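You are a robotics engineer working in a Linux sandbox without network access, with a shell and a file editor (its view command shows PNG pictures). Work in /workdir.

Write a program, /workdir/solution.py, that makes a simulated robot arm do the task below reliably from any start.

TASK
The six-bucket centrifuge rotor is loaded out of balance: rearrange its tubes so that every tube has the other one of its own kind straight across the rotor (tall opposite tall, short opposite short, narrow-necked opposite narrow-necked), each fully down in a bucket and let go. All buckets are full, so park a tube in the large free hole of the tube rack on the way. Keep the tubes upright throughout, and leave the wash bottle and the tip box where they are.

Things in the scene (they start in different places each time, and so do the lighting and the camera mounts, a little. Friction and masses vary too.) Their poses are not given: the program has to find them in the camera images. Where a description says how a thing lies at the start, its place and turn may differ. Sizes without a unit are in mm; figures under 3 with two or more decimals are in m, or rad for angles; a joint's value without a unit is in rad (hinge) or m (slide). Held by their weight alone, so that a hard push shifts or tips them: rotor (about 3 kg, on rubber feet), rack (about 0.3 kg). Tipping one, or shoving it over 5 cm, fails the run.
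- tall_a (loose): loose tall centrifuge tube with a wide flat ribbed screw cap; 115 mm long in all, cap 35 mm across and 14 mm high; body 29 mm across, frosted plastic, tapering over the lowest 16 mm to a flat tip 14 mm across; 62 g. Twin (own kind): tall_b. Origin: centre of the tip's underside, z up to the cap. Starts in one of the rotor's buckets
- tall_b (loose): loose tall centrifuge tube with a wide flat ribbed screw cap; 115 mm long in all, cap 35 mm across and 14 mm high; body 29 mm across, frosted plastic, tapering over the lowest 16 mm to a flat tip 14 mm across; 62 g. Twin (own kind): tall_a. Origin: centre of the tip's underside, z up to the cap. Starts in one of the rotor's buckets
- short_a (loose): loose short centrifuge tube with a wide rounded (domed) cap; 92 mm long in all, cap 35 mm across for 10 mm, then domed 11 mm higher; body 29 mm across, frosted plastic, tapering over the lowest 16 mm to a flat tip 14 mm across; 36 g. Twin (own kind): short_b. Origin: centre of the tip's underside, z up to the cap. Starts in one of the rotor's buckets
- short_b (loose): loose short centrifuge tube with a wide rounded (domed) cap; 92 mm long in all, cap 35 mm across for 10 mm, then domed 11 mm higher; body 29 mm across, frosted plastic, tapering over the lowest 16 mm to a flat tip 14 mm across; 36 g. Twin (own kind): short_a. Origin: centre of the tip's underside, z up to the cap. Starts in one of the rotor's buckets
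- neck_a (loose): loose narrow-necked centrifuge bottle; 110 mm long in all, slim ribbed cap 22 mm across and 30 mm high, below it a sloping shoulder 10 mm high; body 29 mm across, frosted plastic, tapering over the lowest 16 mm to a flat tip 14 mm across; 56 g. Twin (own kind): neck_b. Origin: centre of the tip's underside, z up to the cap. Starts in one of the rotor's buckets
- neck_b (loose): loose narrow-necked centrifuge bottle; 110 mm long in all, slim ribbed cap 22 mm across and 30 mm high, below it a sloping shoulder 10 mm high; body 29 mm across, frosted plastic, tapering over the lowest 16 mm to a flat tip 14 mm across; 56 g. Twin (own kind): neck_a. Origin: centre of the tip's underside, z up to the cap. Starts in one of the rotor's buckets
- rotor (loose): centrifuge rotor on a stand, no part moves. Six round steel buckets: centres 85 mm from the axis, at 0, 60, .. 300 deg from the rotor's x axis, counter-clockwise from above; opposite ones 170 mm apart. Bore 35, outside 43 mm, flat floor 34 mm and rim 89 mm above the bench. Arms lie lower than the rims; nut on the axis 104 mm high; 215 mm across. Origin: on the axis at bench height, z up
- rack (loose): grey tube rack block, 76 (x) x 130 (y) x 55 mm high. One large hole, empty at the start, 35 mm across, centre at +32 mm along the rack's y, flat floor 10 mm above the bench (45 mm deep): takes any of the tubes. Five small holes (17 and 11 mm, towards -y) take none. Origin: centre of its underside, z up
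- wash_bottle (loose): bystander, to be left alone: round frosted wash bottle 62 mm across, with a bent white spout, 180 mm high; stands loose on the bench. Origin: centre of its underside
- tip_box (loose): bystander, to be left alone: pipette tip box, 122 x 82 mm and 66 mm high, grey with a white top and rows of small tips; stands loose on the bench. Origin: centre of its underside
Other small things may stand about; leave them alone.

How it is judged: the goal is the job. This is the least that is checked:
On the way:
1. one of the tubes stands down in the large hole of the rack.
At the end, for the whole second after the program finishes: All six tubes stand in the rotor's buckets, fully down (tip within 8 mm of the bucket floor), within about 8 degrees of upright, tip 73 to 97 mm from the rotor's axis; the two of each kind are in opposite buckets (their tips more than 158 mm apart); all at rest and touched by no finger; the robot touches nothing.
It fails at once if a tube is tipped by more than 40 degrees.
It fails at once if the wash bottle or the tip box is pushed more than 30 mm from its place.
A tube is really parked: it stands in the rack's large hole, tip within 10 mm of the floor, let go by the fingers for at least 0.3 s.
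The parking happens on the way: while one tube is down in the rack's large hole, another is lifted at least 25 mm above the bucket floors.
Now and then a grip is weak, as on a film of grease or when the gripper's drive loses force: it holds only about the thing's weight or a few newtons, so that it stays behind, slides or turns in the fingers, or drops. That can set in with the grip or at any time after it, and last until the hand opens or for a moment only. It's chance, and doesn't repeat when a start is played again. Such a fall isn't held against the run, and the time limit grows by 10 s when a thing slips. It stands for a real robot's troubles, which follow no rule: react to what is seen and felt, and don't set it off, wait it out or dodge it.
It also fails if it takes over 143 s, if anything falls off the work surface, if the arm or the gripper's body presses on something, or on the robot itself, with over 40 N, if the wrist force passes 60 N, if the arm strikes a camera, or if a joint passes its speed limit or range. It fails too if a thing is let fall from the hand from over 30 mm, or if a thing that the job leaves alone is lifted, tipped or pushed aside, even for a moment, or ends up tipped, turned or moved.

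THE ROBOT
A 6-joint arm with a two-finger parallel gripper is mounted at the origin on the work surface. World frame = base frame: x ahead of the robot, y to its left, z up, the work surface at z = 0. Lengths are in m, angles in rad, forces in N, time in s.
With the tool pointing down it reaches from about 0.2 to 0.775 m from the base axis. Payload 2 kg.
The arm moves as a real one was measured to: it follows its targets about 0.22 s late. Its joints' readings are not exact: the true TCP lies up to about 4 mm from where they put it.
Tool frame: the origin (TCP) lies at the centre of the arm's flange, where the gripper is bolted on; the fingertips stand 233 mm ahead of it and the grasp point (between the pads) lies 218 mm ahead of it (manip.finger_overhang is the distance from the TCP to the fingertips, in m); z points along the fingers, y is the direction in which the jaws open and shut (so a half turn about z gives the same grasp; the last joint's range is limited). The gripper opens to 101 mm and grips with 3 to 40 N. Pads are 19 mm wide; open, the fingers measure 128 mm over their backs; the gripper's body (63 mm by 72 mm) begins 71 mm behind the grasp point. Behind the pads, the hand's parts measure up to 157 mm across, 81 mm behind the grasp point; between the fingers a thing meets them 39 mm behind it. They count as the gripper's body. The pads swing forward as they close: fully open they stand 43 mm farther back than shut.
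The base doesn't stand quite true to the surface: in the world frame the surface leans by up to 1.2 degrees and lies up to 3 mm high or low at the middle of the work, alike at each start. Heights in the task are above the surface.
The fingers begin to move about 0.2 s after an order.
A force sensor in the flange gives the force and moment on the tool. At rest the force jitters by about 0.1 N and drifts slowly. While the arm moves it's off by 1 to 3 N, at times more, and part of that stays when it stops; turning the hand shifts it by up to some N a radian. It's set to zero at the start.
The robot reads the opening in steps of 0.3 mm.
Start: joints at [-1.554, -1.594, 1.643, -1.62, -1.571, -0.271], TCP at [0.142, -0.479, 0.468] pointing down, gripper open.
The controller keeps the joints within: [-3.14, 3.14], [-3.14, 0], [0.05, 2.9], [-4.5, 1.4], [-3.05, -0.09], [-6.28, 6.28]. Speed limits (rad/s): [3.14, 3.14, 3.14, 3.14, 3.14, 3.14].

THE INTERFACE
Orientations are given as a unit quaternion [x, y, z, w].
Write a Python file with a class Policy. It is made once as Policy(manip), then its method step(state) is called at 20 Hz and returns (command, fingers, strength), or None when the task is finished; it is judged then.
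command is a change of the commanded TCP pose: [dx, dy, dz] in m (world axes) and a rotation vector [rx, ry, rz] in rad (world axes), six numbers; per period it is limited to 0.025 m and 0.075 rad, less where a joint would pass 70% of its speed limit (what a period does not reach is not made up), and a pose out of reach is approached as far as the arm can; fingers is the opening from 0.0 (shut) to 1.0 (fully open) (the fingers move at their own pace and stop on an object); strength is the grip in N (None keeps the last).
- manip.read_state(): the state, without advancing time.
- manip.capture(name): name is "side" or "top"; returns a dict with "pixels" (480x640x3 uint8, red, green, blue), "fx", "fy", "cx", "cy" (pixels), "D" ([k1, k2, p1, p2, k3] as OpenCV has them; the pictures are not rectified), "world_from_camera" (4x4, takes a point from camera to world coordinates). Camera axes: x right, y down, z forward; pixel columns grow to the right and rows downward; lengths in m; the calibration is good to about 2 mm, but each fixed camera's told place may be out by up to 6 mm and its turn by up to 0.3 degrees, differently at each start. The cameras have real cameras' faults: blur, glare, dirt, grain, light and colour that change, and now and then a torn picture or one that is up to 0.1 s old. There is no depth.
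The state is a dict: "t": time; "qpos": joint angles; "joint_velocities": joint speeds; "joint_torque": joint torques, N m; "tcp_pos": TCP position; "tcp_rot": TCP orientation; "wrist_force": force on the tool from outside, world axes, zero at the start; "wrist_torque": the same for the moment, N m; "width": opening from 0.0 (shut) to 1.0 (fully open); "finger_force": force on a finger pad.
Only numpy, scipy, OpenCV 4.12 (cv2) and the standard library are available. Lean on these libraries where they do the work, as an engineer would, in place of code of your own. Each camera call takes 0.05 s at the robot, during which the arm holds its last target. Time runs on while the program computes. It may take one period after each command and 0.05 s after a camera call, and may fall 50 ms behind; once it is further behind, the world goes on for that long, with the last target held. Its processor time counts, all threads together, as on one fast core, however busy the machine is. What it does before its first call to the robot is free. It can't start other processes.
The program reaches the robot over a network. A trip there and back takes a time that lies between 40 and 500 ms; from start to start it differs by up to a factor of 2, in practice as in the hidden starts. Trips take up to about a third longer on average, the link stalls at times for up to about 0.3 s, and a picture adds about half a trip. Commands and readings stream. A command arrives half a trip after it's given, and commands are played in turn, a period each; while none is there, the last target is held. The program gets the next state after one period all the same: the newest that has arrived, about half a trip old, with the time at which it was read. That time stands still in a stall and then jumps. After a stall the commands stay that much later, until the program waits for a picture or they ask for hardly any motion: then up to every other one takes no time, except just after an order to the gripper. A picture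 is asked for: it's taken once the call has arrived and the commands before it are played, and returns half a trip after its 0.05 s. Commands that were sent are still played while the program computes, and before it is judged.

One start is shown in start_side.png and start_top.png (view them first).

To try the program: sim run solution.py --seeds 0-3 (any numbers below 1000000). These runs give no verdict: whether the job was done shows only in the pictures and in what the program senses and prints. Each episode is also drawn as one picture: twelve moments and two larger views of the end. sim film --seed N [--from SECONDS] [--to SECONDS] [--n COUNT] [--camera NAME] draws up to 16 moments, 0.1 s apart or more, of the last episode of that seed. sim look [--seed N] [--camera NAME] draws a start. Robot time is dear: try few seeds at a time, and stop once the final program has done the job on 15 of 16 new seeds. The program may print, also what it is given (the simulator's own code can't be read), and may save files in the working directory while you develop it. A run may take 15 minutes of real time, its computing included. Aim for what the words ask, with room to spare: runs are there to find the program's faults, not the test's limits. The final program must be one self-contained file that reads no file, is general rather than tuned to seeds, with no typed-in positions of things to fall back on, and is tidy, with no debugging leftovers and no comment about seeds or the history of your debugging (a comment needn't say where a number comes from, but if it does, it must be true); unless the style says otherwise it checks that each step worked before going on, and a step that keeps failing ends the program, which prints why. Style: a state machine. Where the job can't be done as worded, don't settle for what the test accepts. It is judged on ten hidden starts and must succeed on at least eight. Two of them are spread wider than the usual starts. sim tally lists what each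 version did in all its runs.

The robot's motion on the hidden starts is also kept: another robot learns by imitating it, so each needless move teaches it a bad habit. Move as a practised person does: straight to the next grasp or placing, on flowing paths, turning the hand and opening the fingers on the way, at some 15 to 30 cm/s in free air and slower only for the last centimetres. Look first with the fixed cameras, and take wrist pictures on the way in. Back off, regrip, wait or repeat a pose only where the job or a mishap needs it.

View /workdir/start_side.png

View /workdir/start_top.png

```bash
cd /workdir; ls -la; sim --help; sim run --help; sim look --help; sim film --help; nproc; python3 -c "import cv2, scipy; print(cv2.__version__, scipy.__version__)"; python3 -c "import matplotlib"
```

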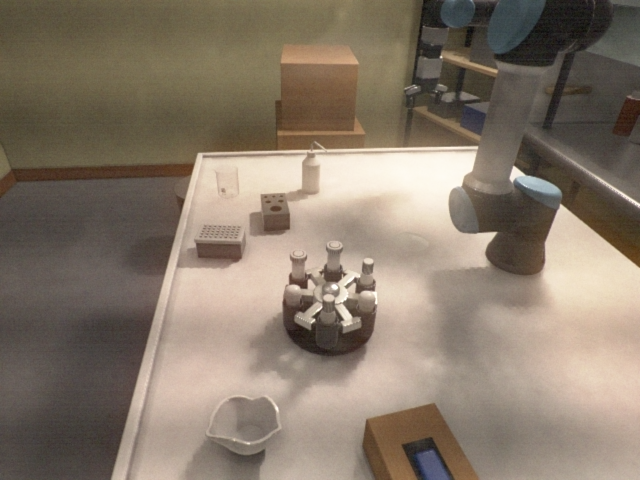

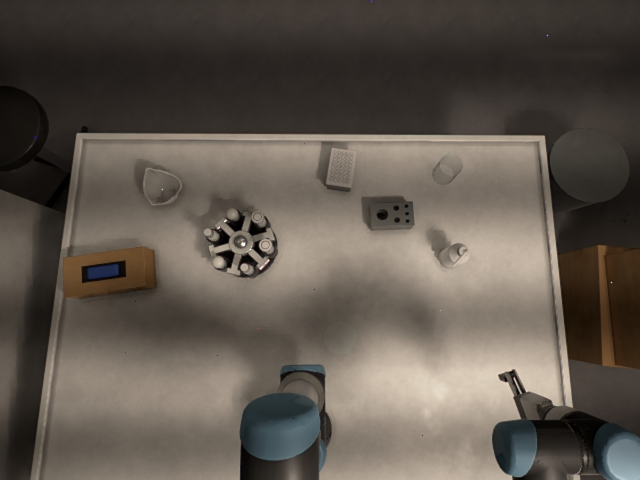

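```text
total 688
drwxr-xr-x  3 agent agent   4096 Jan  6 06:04 .
drwxr-xr-x 23 root  root    4096 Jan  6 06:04 ..
drwxr-xr-x  2 agent agent   4096 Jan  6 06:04 pics
-rw-r--r--  1 agent agent 407325 Jan  1  1970 start_side.png
-rw-r--r--  1 agent agent 279449 Jan  1  1970 start_top.png
usage: sim [-h] {run,look,film,tally} ...

positional arguments:
  {run,look,film,tally}

options:
  -h, --help            show this help message and exit
usage: sim run [-h] [--seeds SEEDS] [--film] program

positional arguments:
  program

options:
  -h, --help     show this help message and exit
  --seeds SEEDS
  --film
usage: sim look [-h] [--seed SEED] [--camera CAMERA]

options:
  -h, --help       show this help message and exit
  --seed SEED
  --camera CAMERA
usage: sim film [-h] [--seed SEED] [--from START] [--to STOP] [--n N]
                [--camera CAMERA]

options:
  -h, --help       show this help message and exit
  --seed SEED
  --from START
  --to STOP
  --n N
  --camera CAMERA
4
4.12.0 1.16.1
Traceback (most recent call last):
  File "<string>", line 1, in <module>
    import matplotlib
ModuleNotFoundError: No module named 'matplotlib'
```

```bash
cd /workdir; time sim look --seed 1; sim look --seed 2 --camera top; sim look --seed 2 --camera side; ls -la pics; sim tally
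```

```text
picture: /workdir/pics/look_1.png
picture: /workdir/pics/look_2.png
picture: /workdir/pics/look_3.png
total 1068
drwxr-xr-x 2 agent agent   4096 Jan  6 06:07 .
drwxr-xr-x 3 agent agent   4096 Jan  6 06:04 ..
-rw-r--r-- 1 agent agent 296469 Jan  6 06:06 look_1.png
-rw-r--r-- 1 agent agent 467713 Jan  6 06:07 look_2.png
-rw-r--r-- 1 agent agent 312361 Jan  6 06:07 look_3.png
no runs yet

real	0m4.607s
user	0m0.019s
sys	0m0.011s
```

View /workdir/pics/look_1.png

View /workdir/pics/look_2.png

View /workdir/pics/look_3.png

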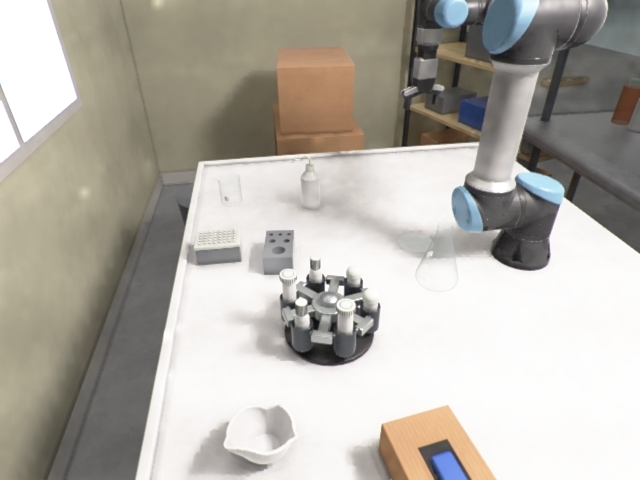

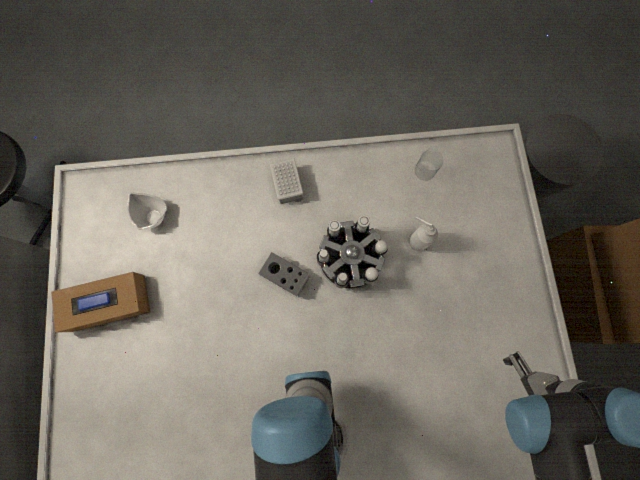

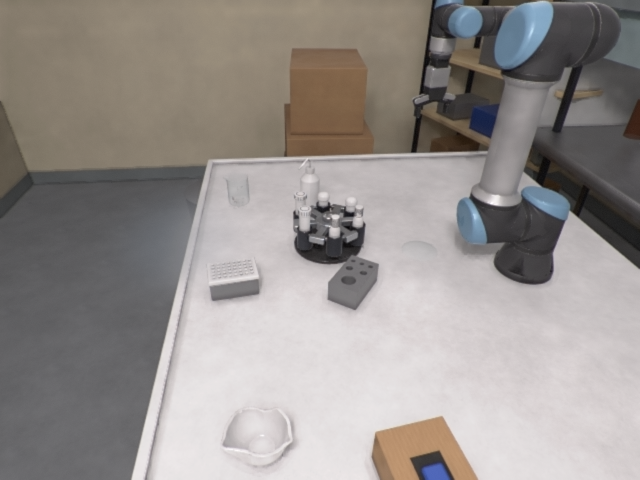

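```bash
cd /workdir; mkdir -p data dev; cat > dev/grab.py <<'E'
import pickle, time, os, numpy as np
class Policy:
    def __init__(s, m):
        s.m=m
    def step(s, st):
        out=[]
        ts=[st['t']]
        for n in ['top','side']*3:
            c=s.m.capture(n); c=dict(c); c['name']=n; out.append(c); ts.append(s.m.read_state()['t'])
        k=len([f for f in os.listdir('/workdir/data') if f.startswith('g')])
        fn='/workdir/data/g_%d.pkl'%(int(out[0]['pixels'].astype(int).sum()))
        pickle.dump((out,st),open(fn,'wb'))
        print(fn, np.round(ts,2))
        if k<1:
            print(st, s.m.finger_overhang, [a for a in dir(s.m) if a[0]!='_'])
            for c in out[:2]: print({k:v for k,v in c.items() if k!='pixels'})
        return None
E
time sim run dev/grab.py --seeds 0-3; ls data pics
```

```text
seed 0: ran (2.04 s)
  peaks (forces smoothed over 0.04 s; joint_speed as a share of its limit): {'wrist_N': 0.03, 'joint_speed': 0.0}
  printed:
    /workdir/data/g_110133522.pkl [0.   0.1  0.22 0.35 0.48 0.59 0.72]
seed 1: ran (2.08 s)
  peaks (forces smoothed over 0.04 s; joint_speed as a share of its limit): {'wrist_N': 0.03, 'joint_speed': 0.0}
  printed:
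    /workdir/data/g_124462115.pkl [0.   0.11 0.23 0.37 0.5  0.62 0.76]
seed 2: ran (2.78 s, 0.44 s of it while the program computed)
  peaks (forces smoothed over 0.04 s; joint_speed as a share of its limit): {'wrist_N': 0.03, 'joint_speed': 0.0}
  printed:
    /workdir/data/g_94896412.pkl [0.   0.57 0.75 0.92 1.09 1.27 1.44]
    {'t': 0.0, 'qpos': array([-1.554264, -1.593888,  1.643424, -1.6203  , -1.570824, -0.271272]), 'joint_velocities': array([-0.00012655, -0.00021623,  0.0002526 ,  0.00024938,  0.00021845,
           -0.00061362]), 'joint_torque': array([ 3.03374430e-01, -2.18780013e+01, -2.25001049e+01, -2.43410934e+00,
            3.82010861e-03, -2.56428712e-02]), 'tcp_pos': array([ 0.14194223, -0.47942182,  0.46847629]), 'tcp_rot': array([ 8.01201456e-01, -5.98394708e-01, -2.08323698e-05, -4.32658723e-06]), 'wrist_force': array([0., 0., 0.]), 'wrist_torque': array([-7.85087520e-05,  7.42981334e-04,  5.60277359e-04]), 'finger_force': 0.0, 'width': 1.0015376984126985} 0.2335 ['MotionError', 'capture', 'finger_overhang', 'read_state']
    {'fx': 381.9, 'fy': 381.9, 'cx': 325.7, 'cy': 241.8, 'D': array([0., 0., 0., 0., 0.]), 'world_from_camera': array([[-0.10052303, -0.97190627,  0.21282228,  0.32123563],
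           [-0.99486989,  0.09574795, -0.03265306, -0.04451268],
           [ 0.01135842, -0.21501286, -0.97654516,  1.19883746],
           [ 0.        ,  0.        ,  0.        ,  1.        ]]), 'name': 'top'}
    {'fx': 436.26, 'fy': 435.13, 'cx': 310.1, 'cy': 241.93, 'D': array([-0.05142,  0.05377, -0.00019,  0.00067, -0.01749]), 'world_from_camera': array([[-0.99547072,  0.0449594 , -0.08376579,  0.68196312],
           [ 0.0946549 ,  0.55084195, -0.8292247 ,  0.89261639],
           [ 0.00886027, -0.83339774, -0.55260266,  0.7045838 ],
           [ 0.        ,  0.        ,  0.        ,  1.        ]]), 'name': 'side'}
seed 3: ran (2.43 s, 0.38 s of it while the program computed)
  peaks (forces smoothed over 0.04 s; joint_speed as a share of its limit): {'wrist_N': 0.03, 'joint_speed': 0.0}
  printed:
    /workdir/data/g_105487522.pkl [0.   0.48 0.61 0.73 0.86 0.98 1.11]
4 run
data:
g_105487522.pkl
g_110133522.pkl
g_124462115.pkl
g_94896412.pkl

pics:
look_1.png
look_2.png
look_3.png

real	1m22.006s
user	0m0.040s
sys	0m0.031s
```

```bash
cd /workdir; mv data/g_110133522.pkl data/s0.pkl; mv data/g_124462115.pkl data/s1.pkl; mv data/g_94896412.pkl data/s2.pkl; mv data/g_105487522.pkl data/s3.pkl
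cat > dev/v.py <<'E'
import pickle,cv2,numpy as np
rows=[]
for s in range(4):
    o,_=pickle.load(open(f'data/s{s}.pkl','rb'))
    rows.append(np.hstack([o[0]['pixels'],o[1]['pixels']]))
    for c in o[:2]: print(s,c['fx'],c['cx'],c['cy'],c['world_from_camera'][:3,3])
cv2.imwrite('pics/a.png',np.vstack(rows)[...,::-1])
E
python3 dev/v.py
```

View /workdir/pics/a.png

```text
0 381.9 325.7 241.8 [ 0.32714184 -0.07225738  1.17265788]
0 436.26 310.1 241.93 [0.68588875 0.8740582  0.66853451]
1 381.9 325.7 241.8 [ 0.30977249 -0.06151092  1.19374241]
1 436.26 310.1 241.93 [0.68554859 0.88850562 0.68283662]
2 381.9 325.7 241.8 [ 0.32123563 -0.04451268  1.19883746]
2 436.26 310.1 241.93 [0.68196312 0.89261639 0.7045838 ]
3 381.9 325.7 241.8 [ 0.33427142 -0.0613032   1.19980187]
3 436.26 310.1 241.93 [0.66543949 0.89791802 0.66916582]
```

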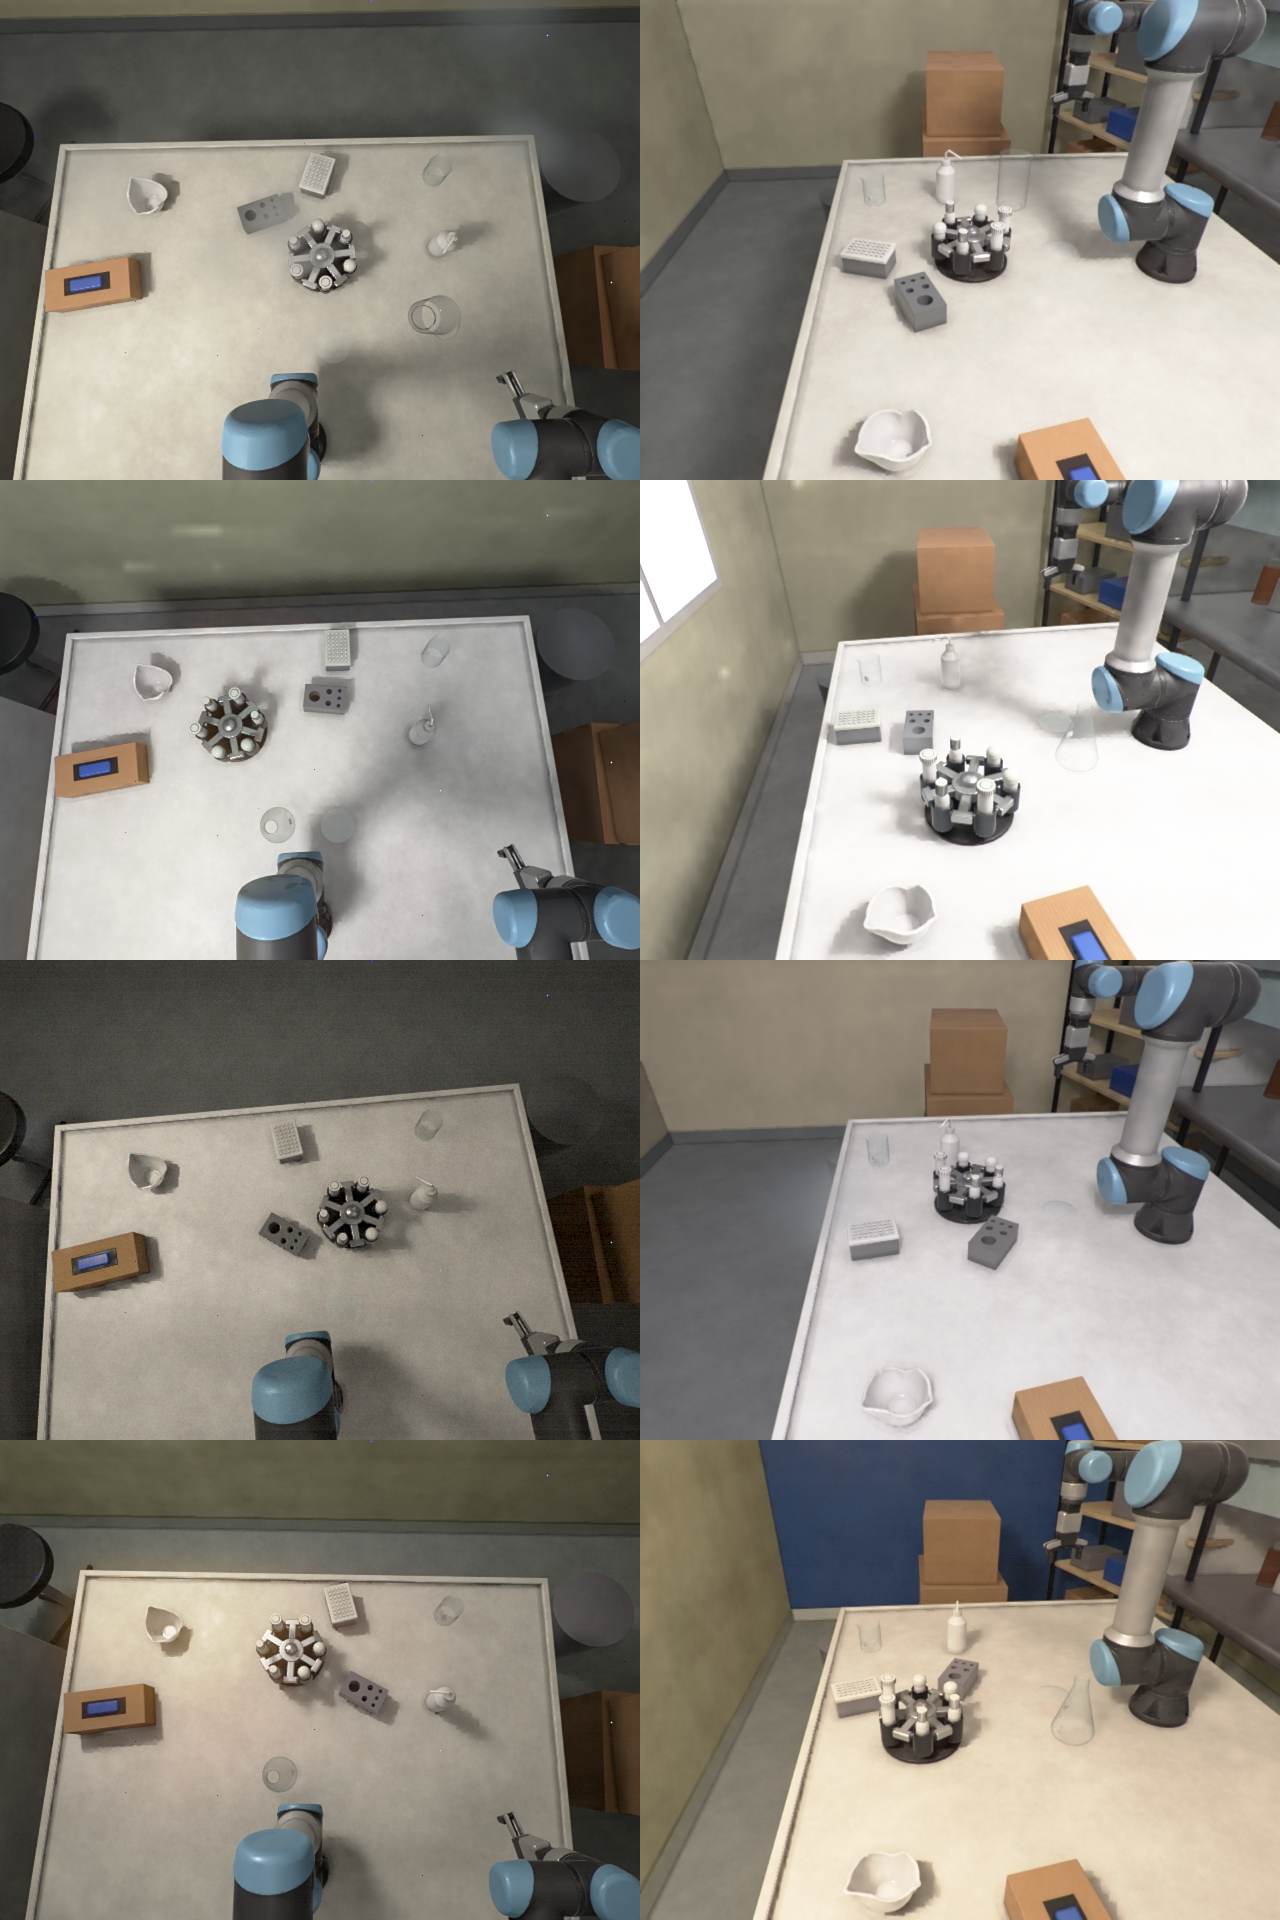

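```bash
cd /workdir; cat > dev/v.py <<'E'
import pickle,cv2,numpy as np
rows=[]
C={0:[(323,256),(331,240)],1:[(230,245),(330,310)],2:[(352,254),(329,228)],3:[(291,212),(282,278)]}
for s in range(4):
    o,_=pickle.load(open(f'data/s{s}.pkl','rb'))
    r=[]
    for k in (0,1):
        im=np.mean([c['pixels'] for c in o[k::2]],0).astype(np.uint8)
        x,y=C[s][k]; h=[48,64][k]
        r.append(cv2.resize(im[y-h:y+h,x-h:x+h],(768,768),interpolation=cv2.INTER_CUBIC))
    rows.append(np.hstack(r))
cv2.imwrite('pics/a.png',np.vstack(rows[:2])[...,::-1])
cv2.imwrite('pics/b.png',np.vstack(rows[2:])[...,::-1])
E
python3 dev/v.py
```

View /workdir/pics/a.png

View /workdir/pics/b.png

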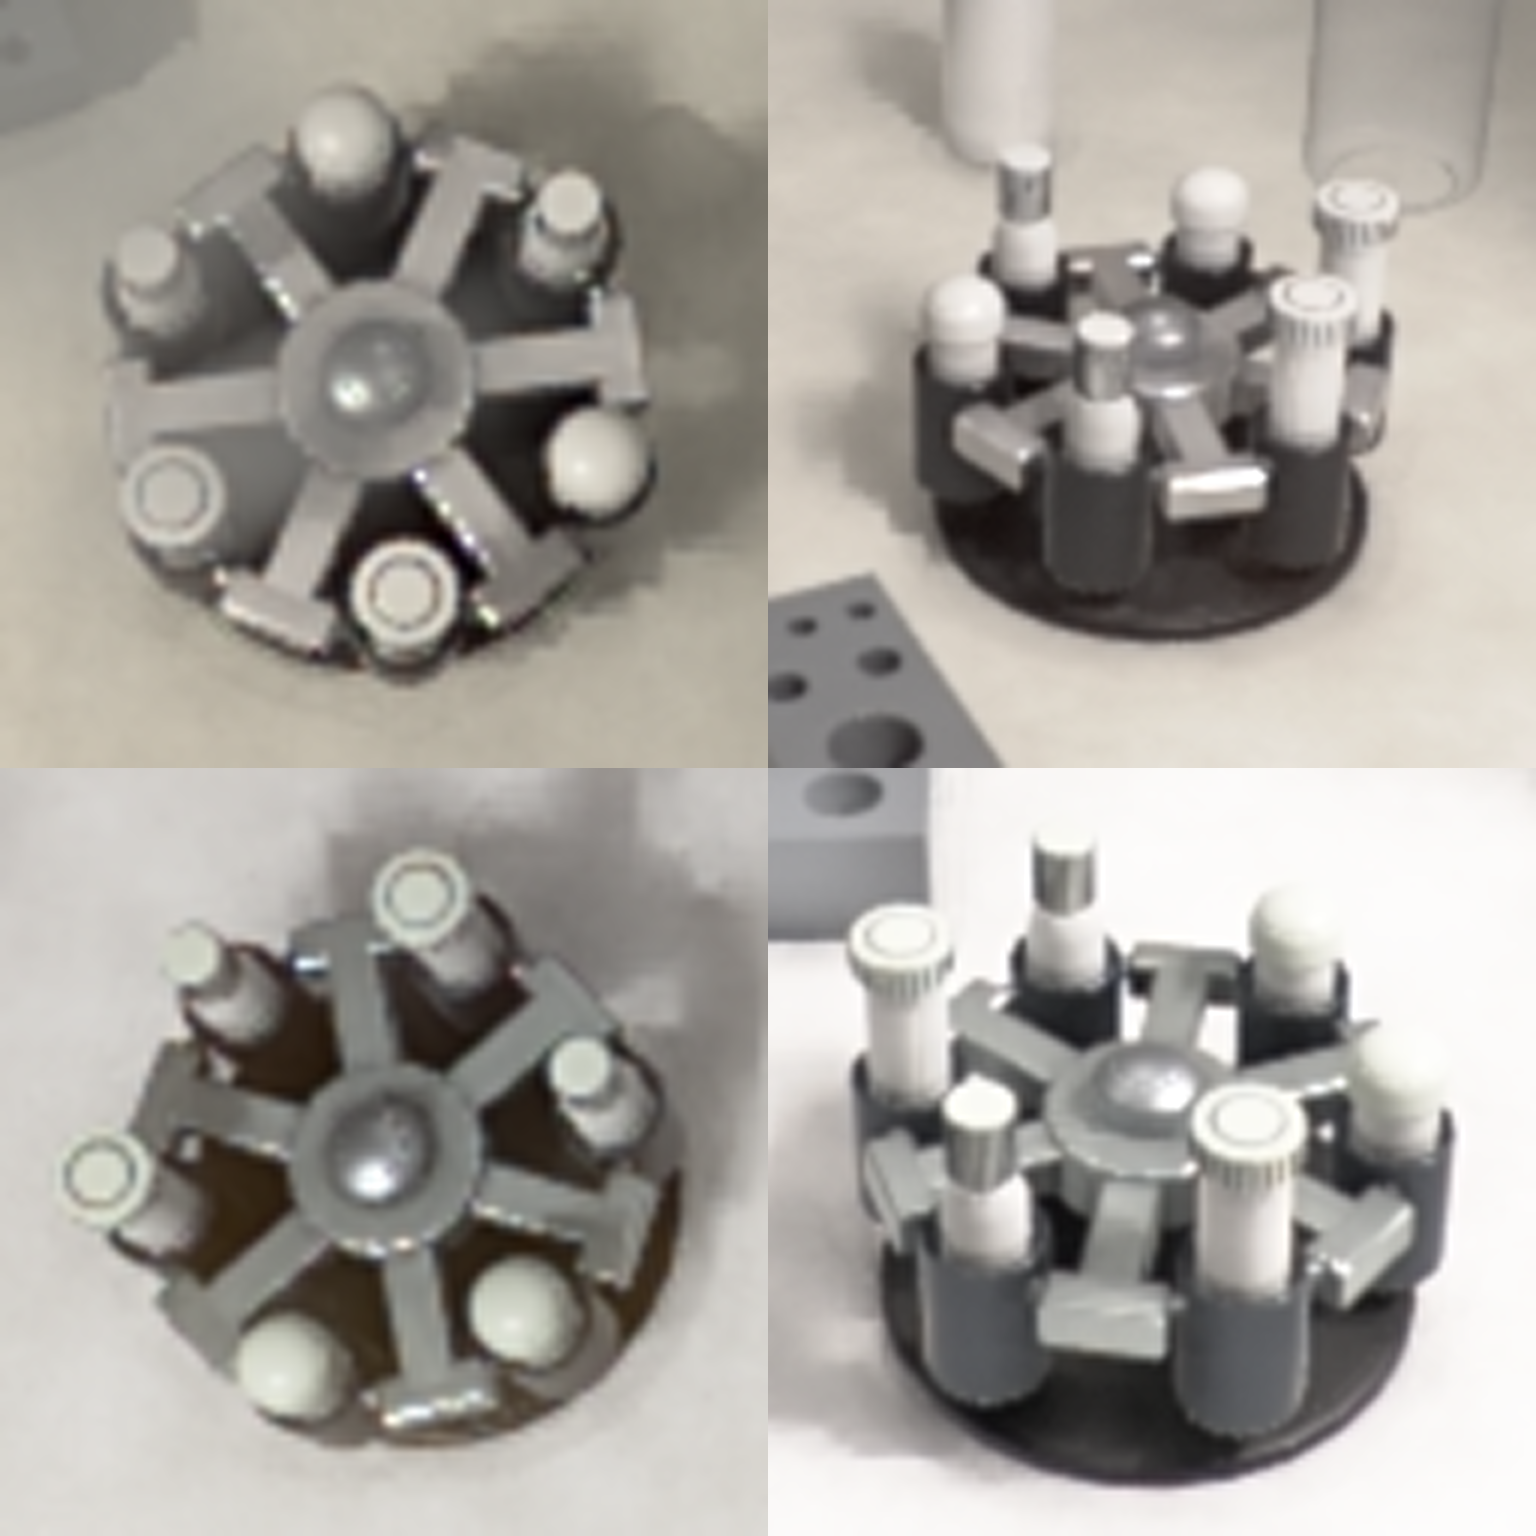

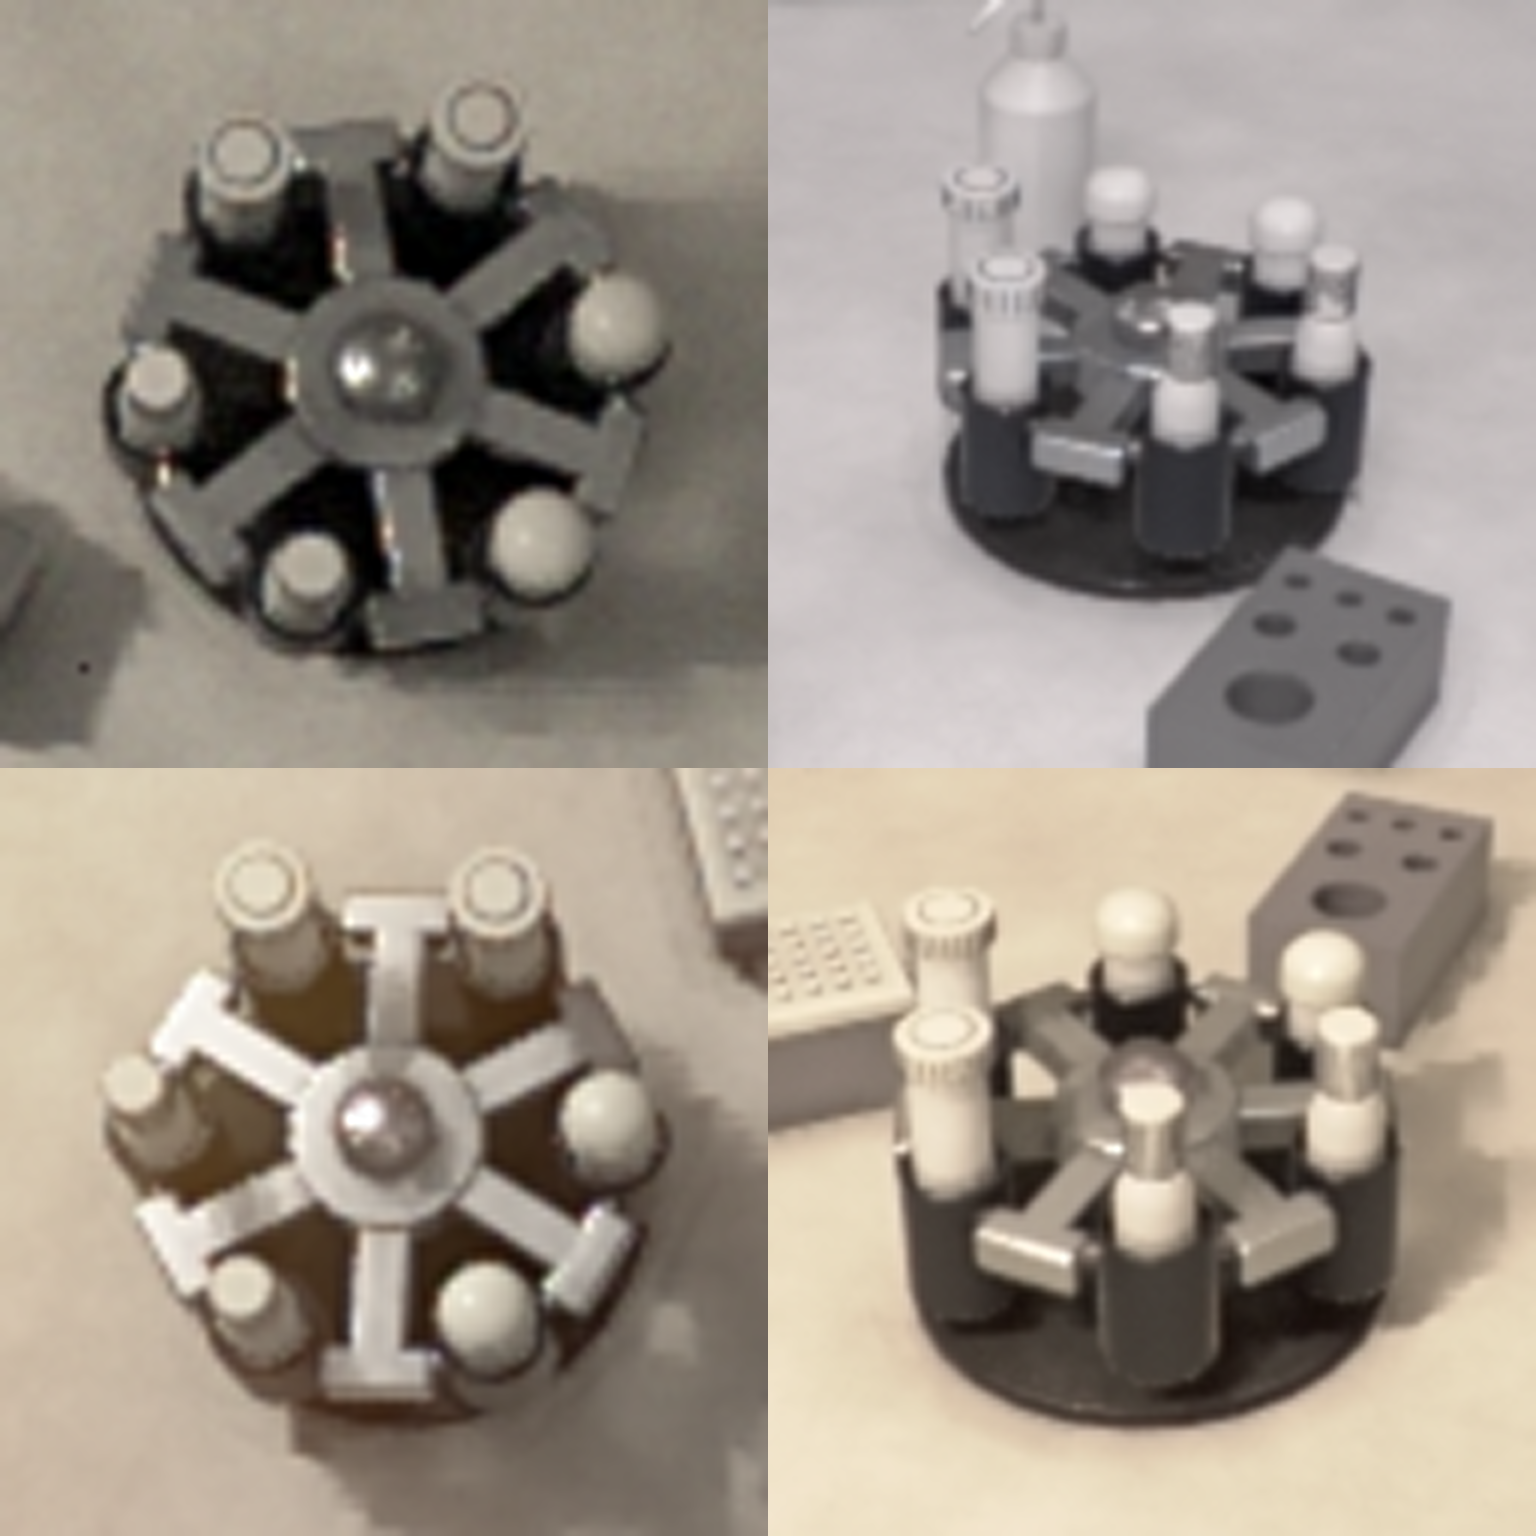

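```bash
cd /workdir; cat > dev/grab.py <<'E'
import pickle, numpy as np
class Policy:
    def __init__(s, m):
        s.m=m
    def step(s, st):
        out=[]
        for n in ['top','side']*2:
            c=dict(s.m.capture(n)); c['name']=n; out.append(c)
        fn='/workdir/data/g_%d.pkl'%(int(out[0]['pixels'].sum()))
        pickle.dump((out,st),open(fn,'wb'))
        print(fn, s.m.read_state()['t'])
        return None
E
time sim run dev/grab.py --seeds 4-23 > log.txt; awk '/^seed/{s=$2+0} /g_/{print "mv "$1" data/s"s".pkl"}' log.txt | sh; grep -v -e peaks -e printed log.txt
cat > dev/v.py <<'E'
import pickle,cv2,numpy as np
T=[]
for s in range(4,24):
    o,_=pickle.load(open(f'data/s{s}.pkl','rb'))
    im=o[0]['pixels'][110:370,140:520].copy(); cv2.putText(im,str(s),(5,20),0,.7,(255,0,0),2); T.append(im)
cv2.imwrite('pics/a.jpg',np.vstack([np.hstack(T[i:i+4]) for i in range(0,20,4)])[...,::-1])
E
python3 dev/v.py
```

View /workdir/pics/a.jpg

```text
seed 4: ran (2.15 s, 0.26 s of it while the program computed)
    /workdir/data/g_107362983.pkl 0.8167
seed 5: ran (1.82 s)
    /workdir/data/g_136937539.pkl 0.4917
seed 6: ran (2.07 s, 0.06 s of it while the program computed)
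    /workdir/data/g_108369503.pkl 0.7333
seed 7: ran (2.08 s, 0.12 s of it while the program computed)
    /workdir/data/g_104268404.pkl 0.75
seed 8: ran (1.99 s, 0.1 s of it while the program computed)
    /workdir/data/g_79960519.pkl 0.6583
seed 9: ran (1.84 s)
    /workdir/data/g_157419057.pkl 0.5167
seed 10: ran (2.28 s, 0.33 s of it while the program computed)
    /workdir/data/g_120739218.pkl 0.9417
seed 11: ran (1.88 s)
    /workdir/data/g_180007580.pkl 0.55
seed 12: ran (1.88 s)
    /workdir/data/g_118881851.pkl 0.55
seed 13: ran (2.04 s, 0.07 s of it while the program computed)
    /workdir/data/g_102344037.pkl 0.7083
seed 14: ran (1.83 s)
    /workdir/data/g_111327354.pkl 0.5083
seed 15: ran (1.77 s)
    /workdir/data/g_105530125.pkl 0.45
seed 16: ran (1.81 s)
    /workdir/data/g_114743114.pkl 0.4833
seed 17: ran (2.07 s, 0.11 s of it while the program computed)
    /workdir/data/g_116740759.pkl 0.7333
seed 18: ran (1.97 s, 0.17 s of it while the program computed)
    /workdir/data/g_171733100.pkl 0.6417
seed 19: ran (1.83 s)
    /workdir/data/g_96997197.pkl 0.5083
seed 20: ran (1.91 s)
    /workdir/data/g_117346531.pkl 0.575
seed 21: ran (2.0 s)
    /workdir/data/g_110344053.pkl 0.6583
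seed 22: ran (1.78 s)
    /workdir/data/g_110223589.pkl 0.4583
seed 23: ran (1.87 s)
    /workdir/data/g_98530929.pkl 0.5417
20 run

real	1m45.064s
user	0m0.062s
sys	0m0.031s
```

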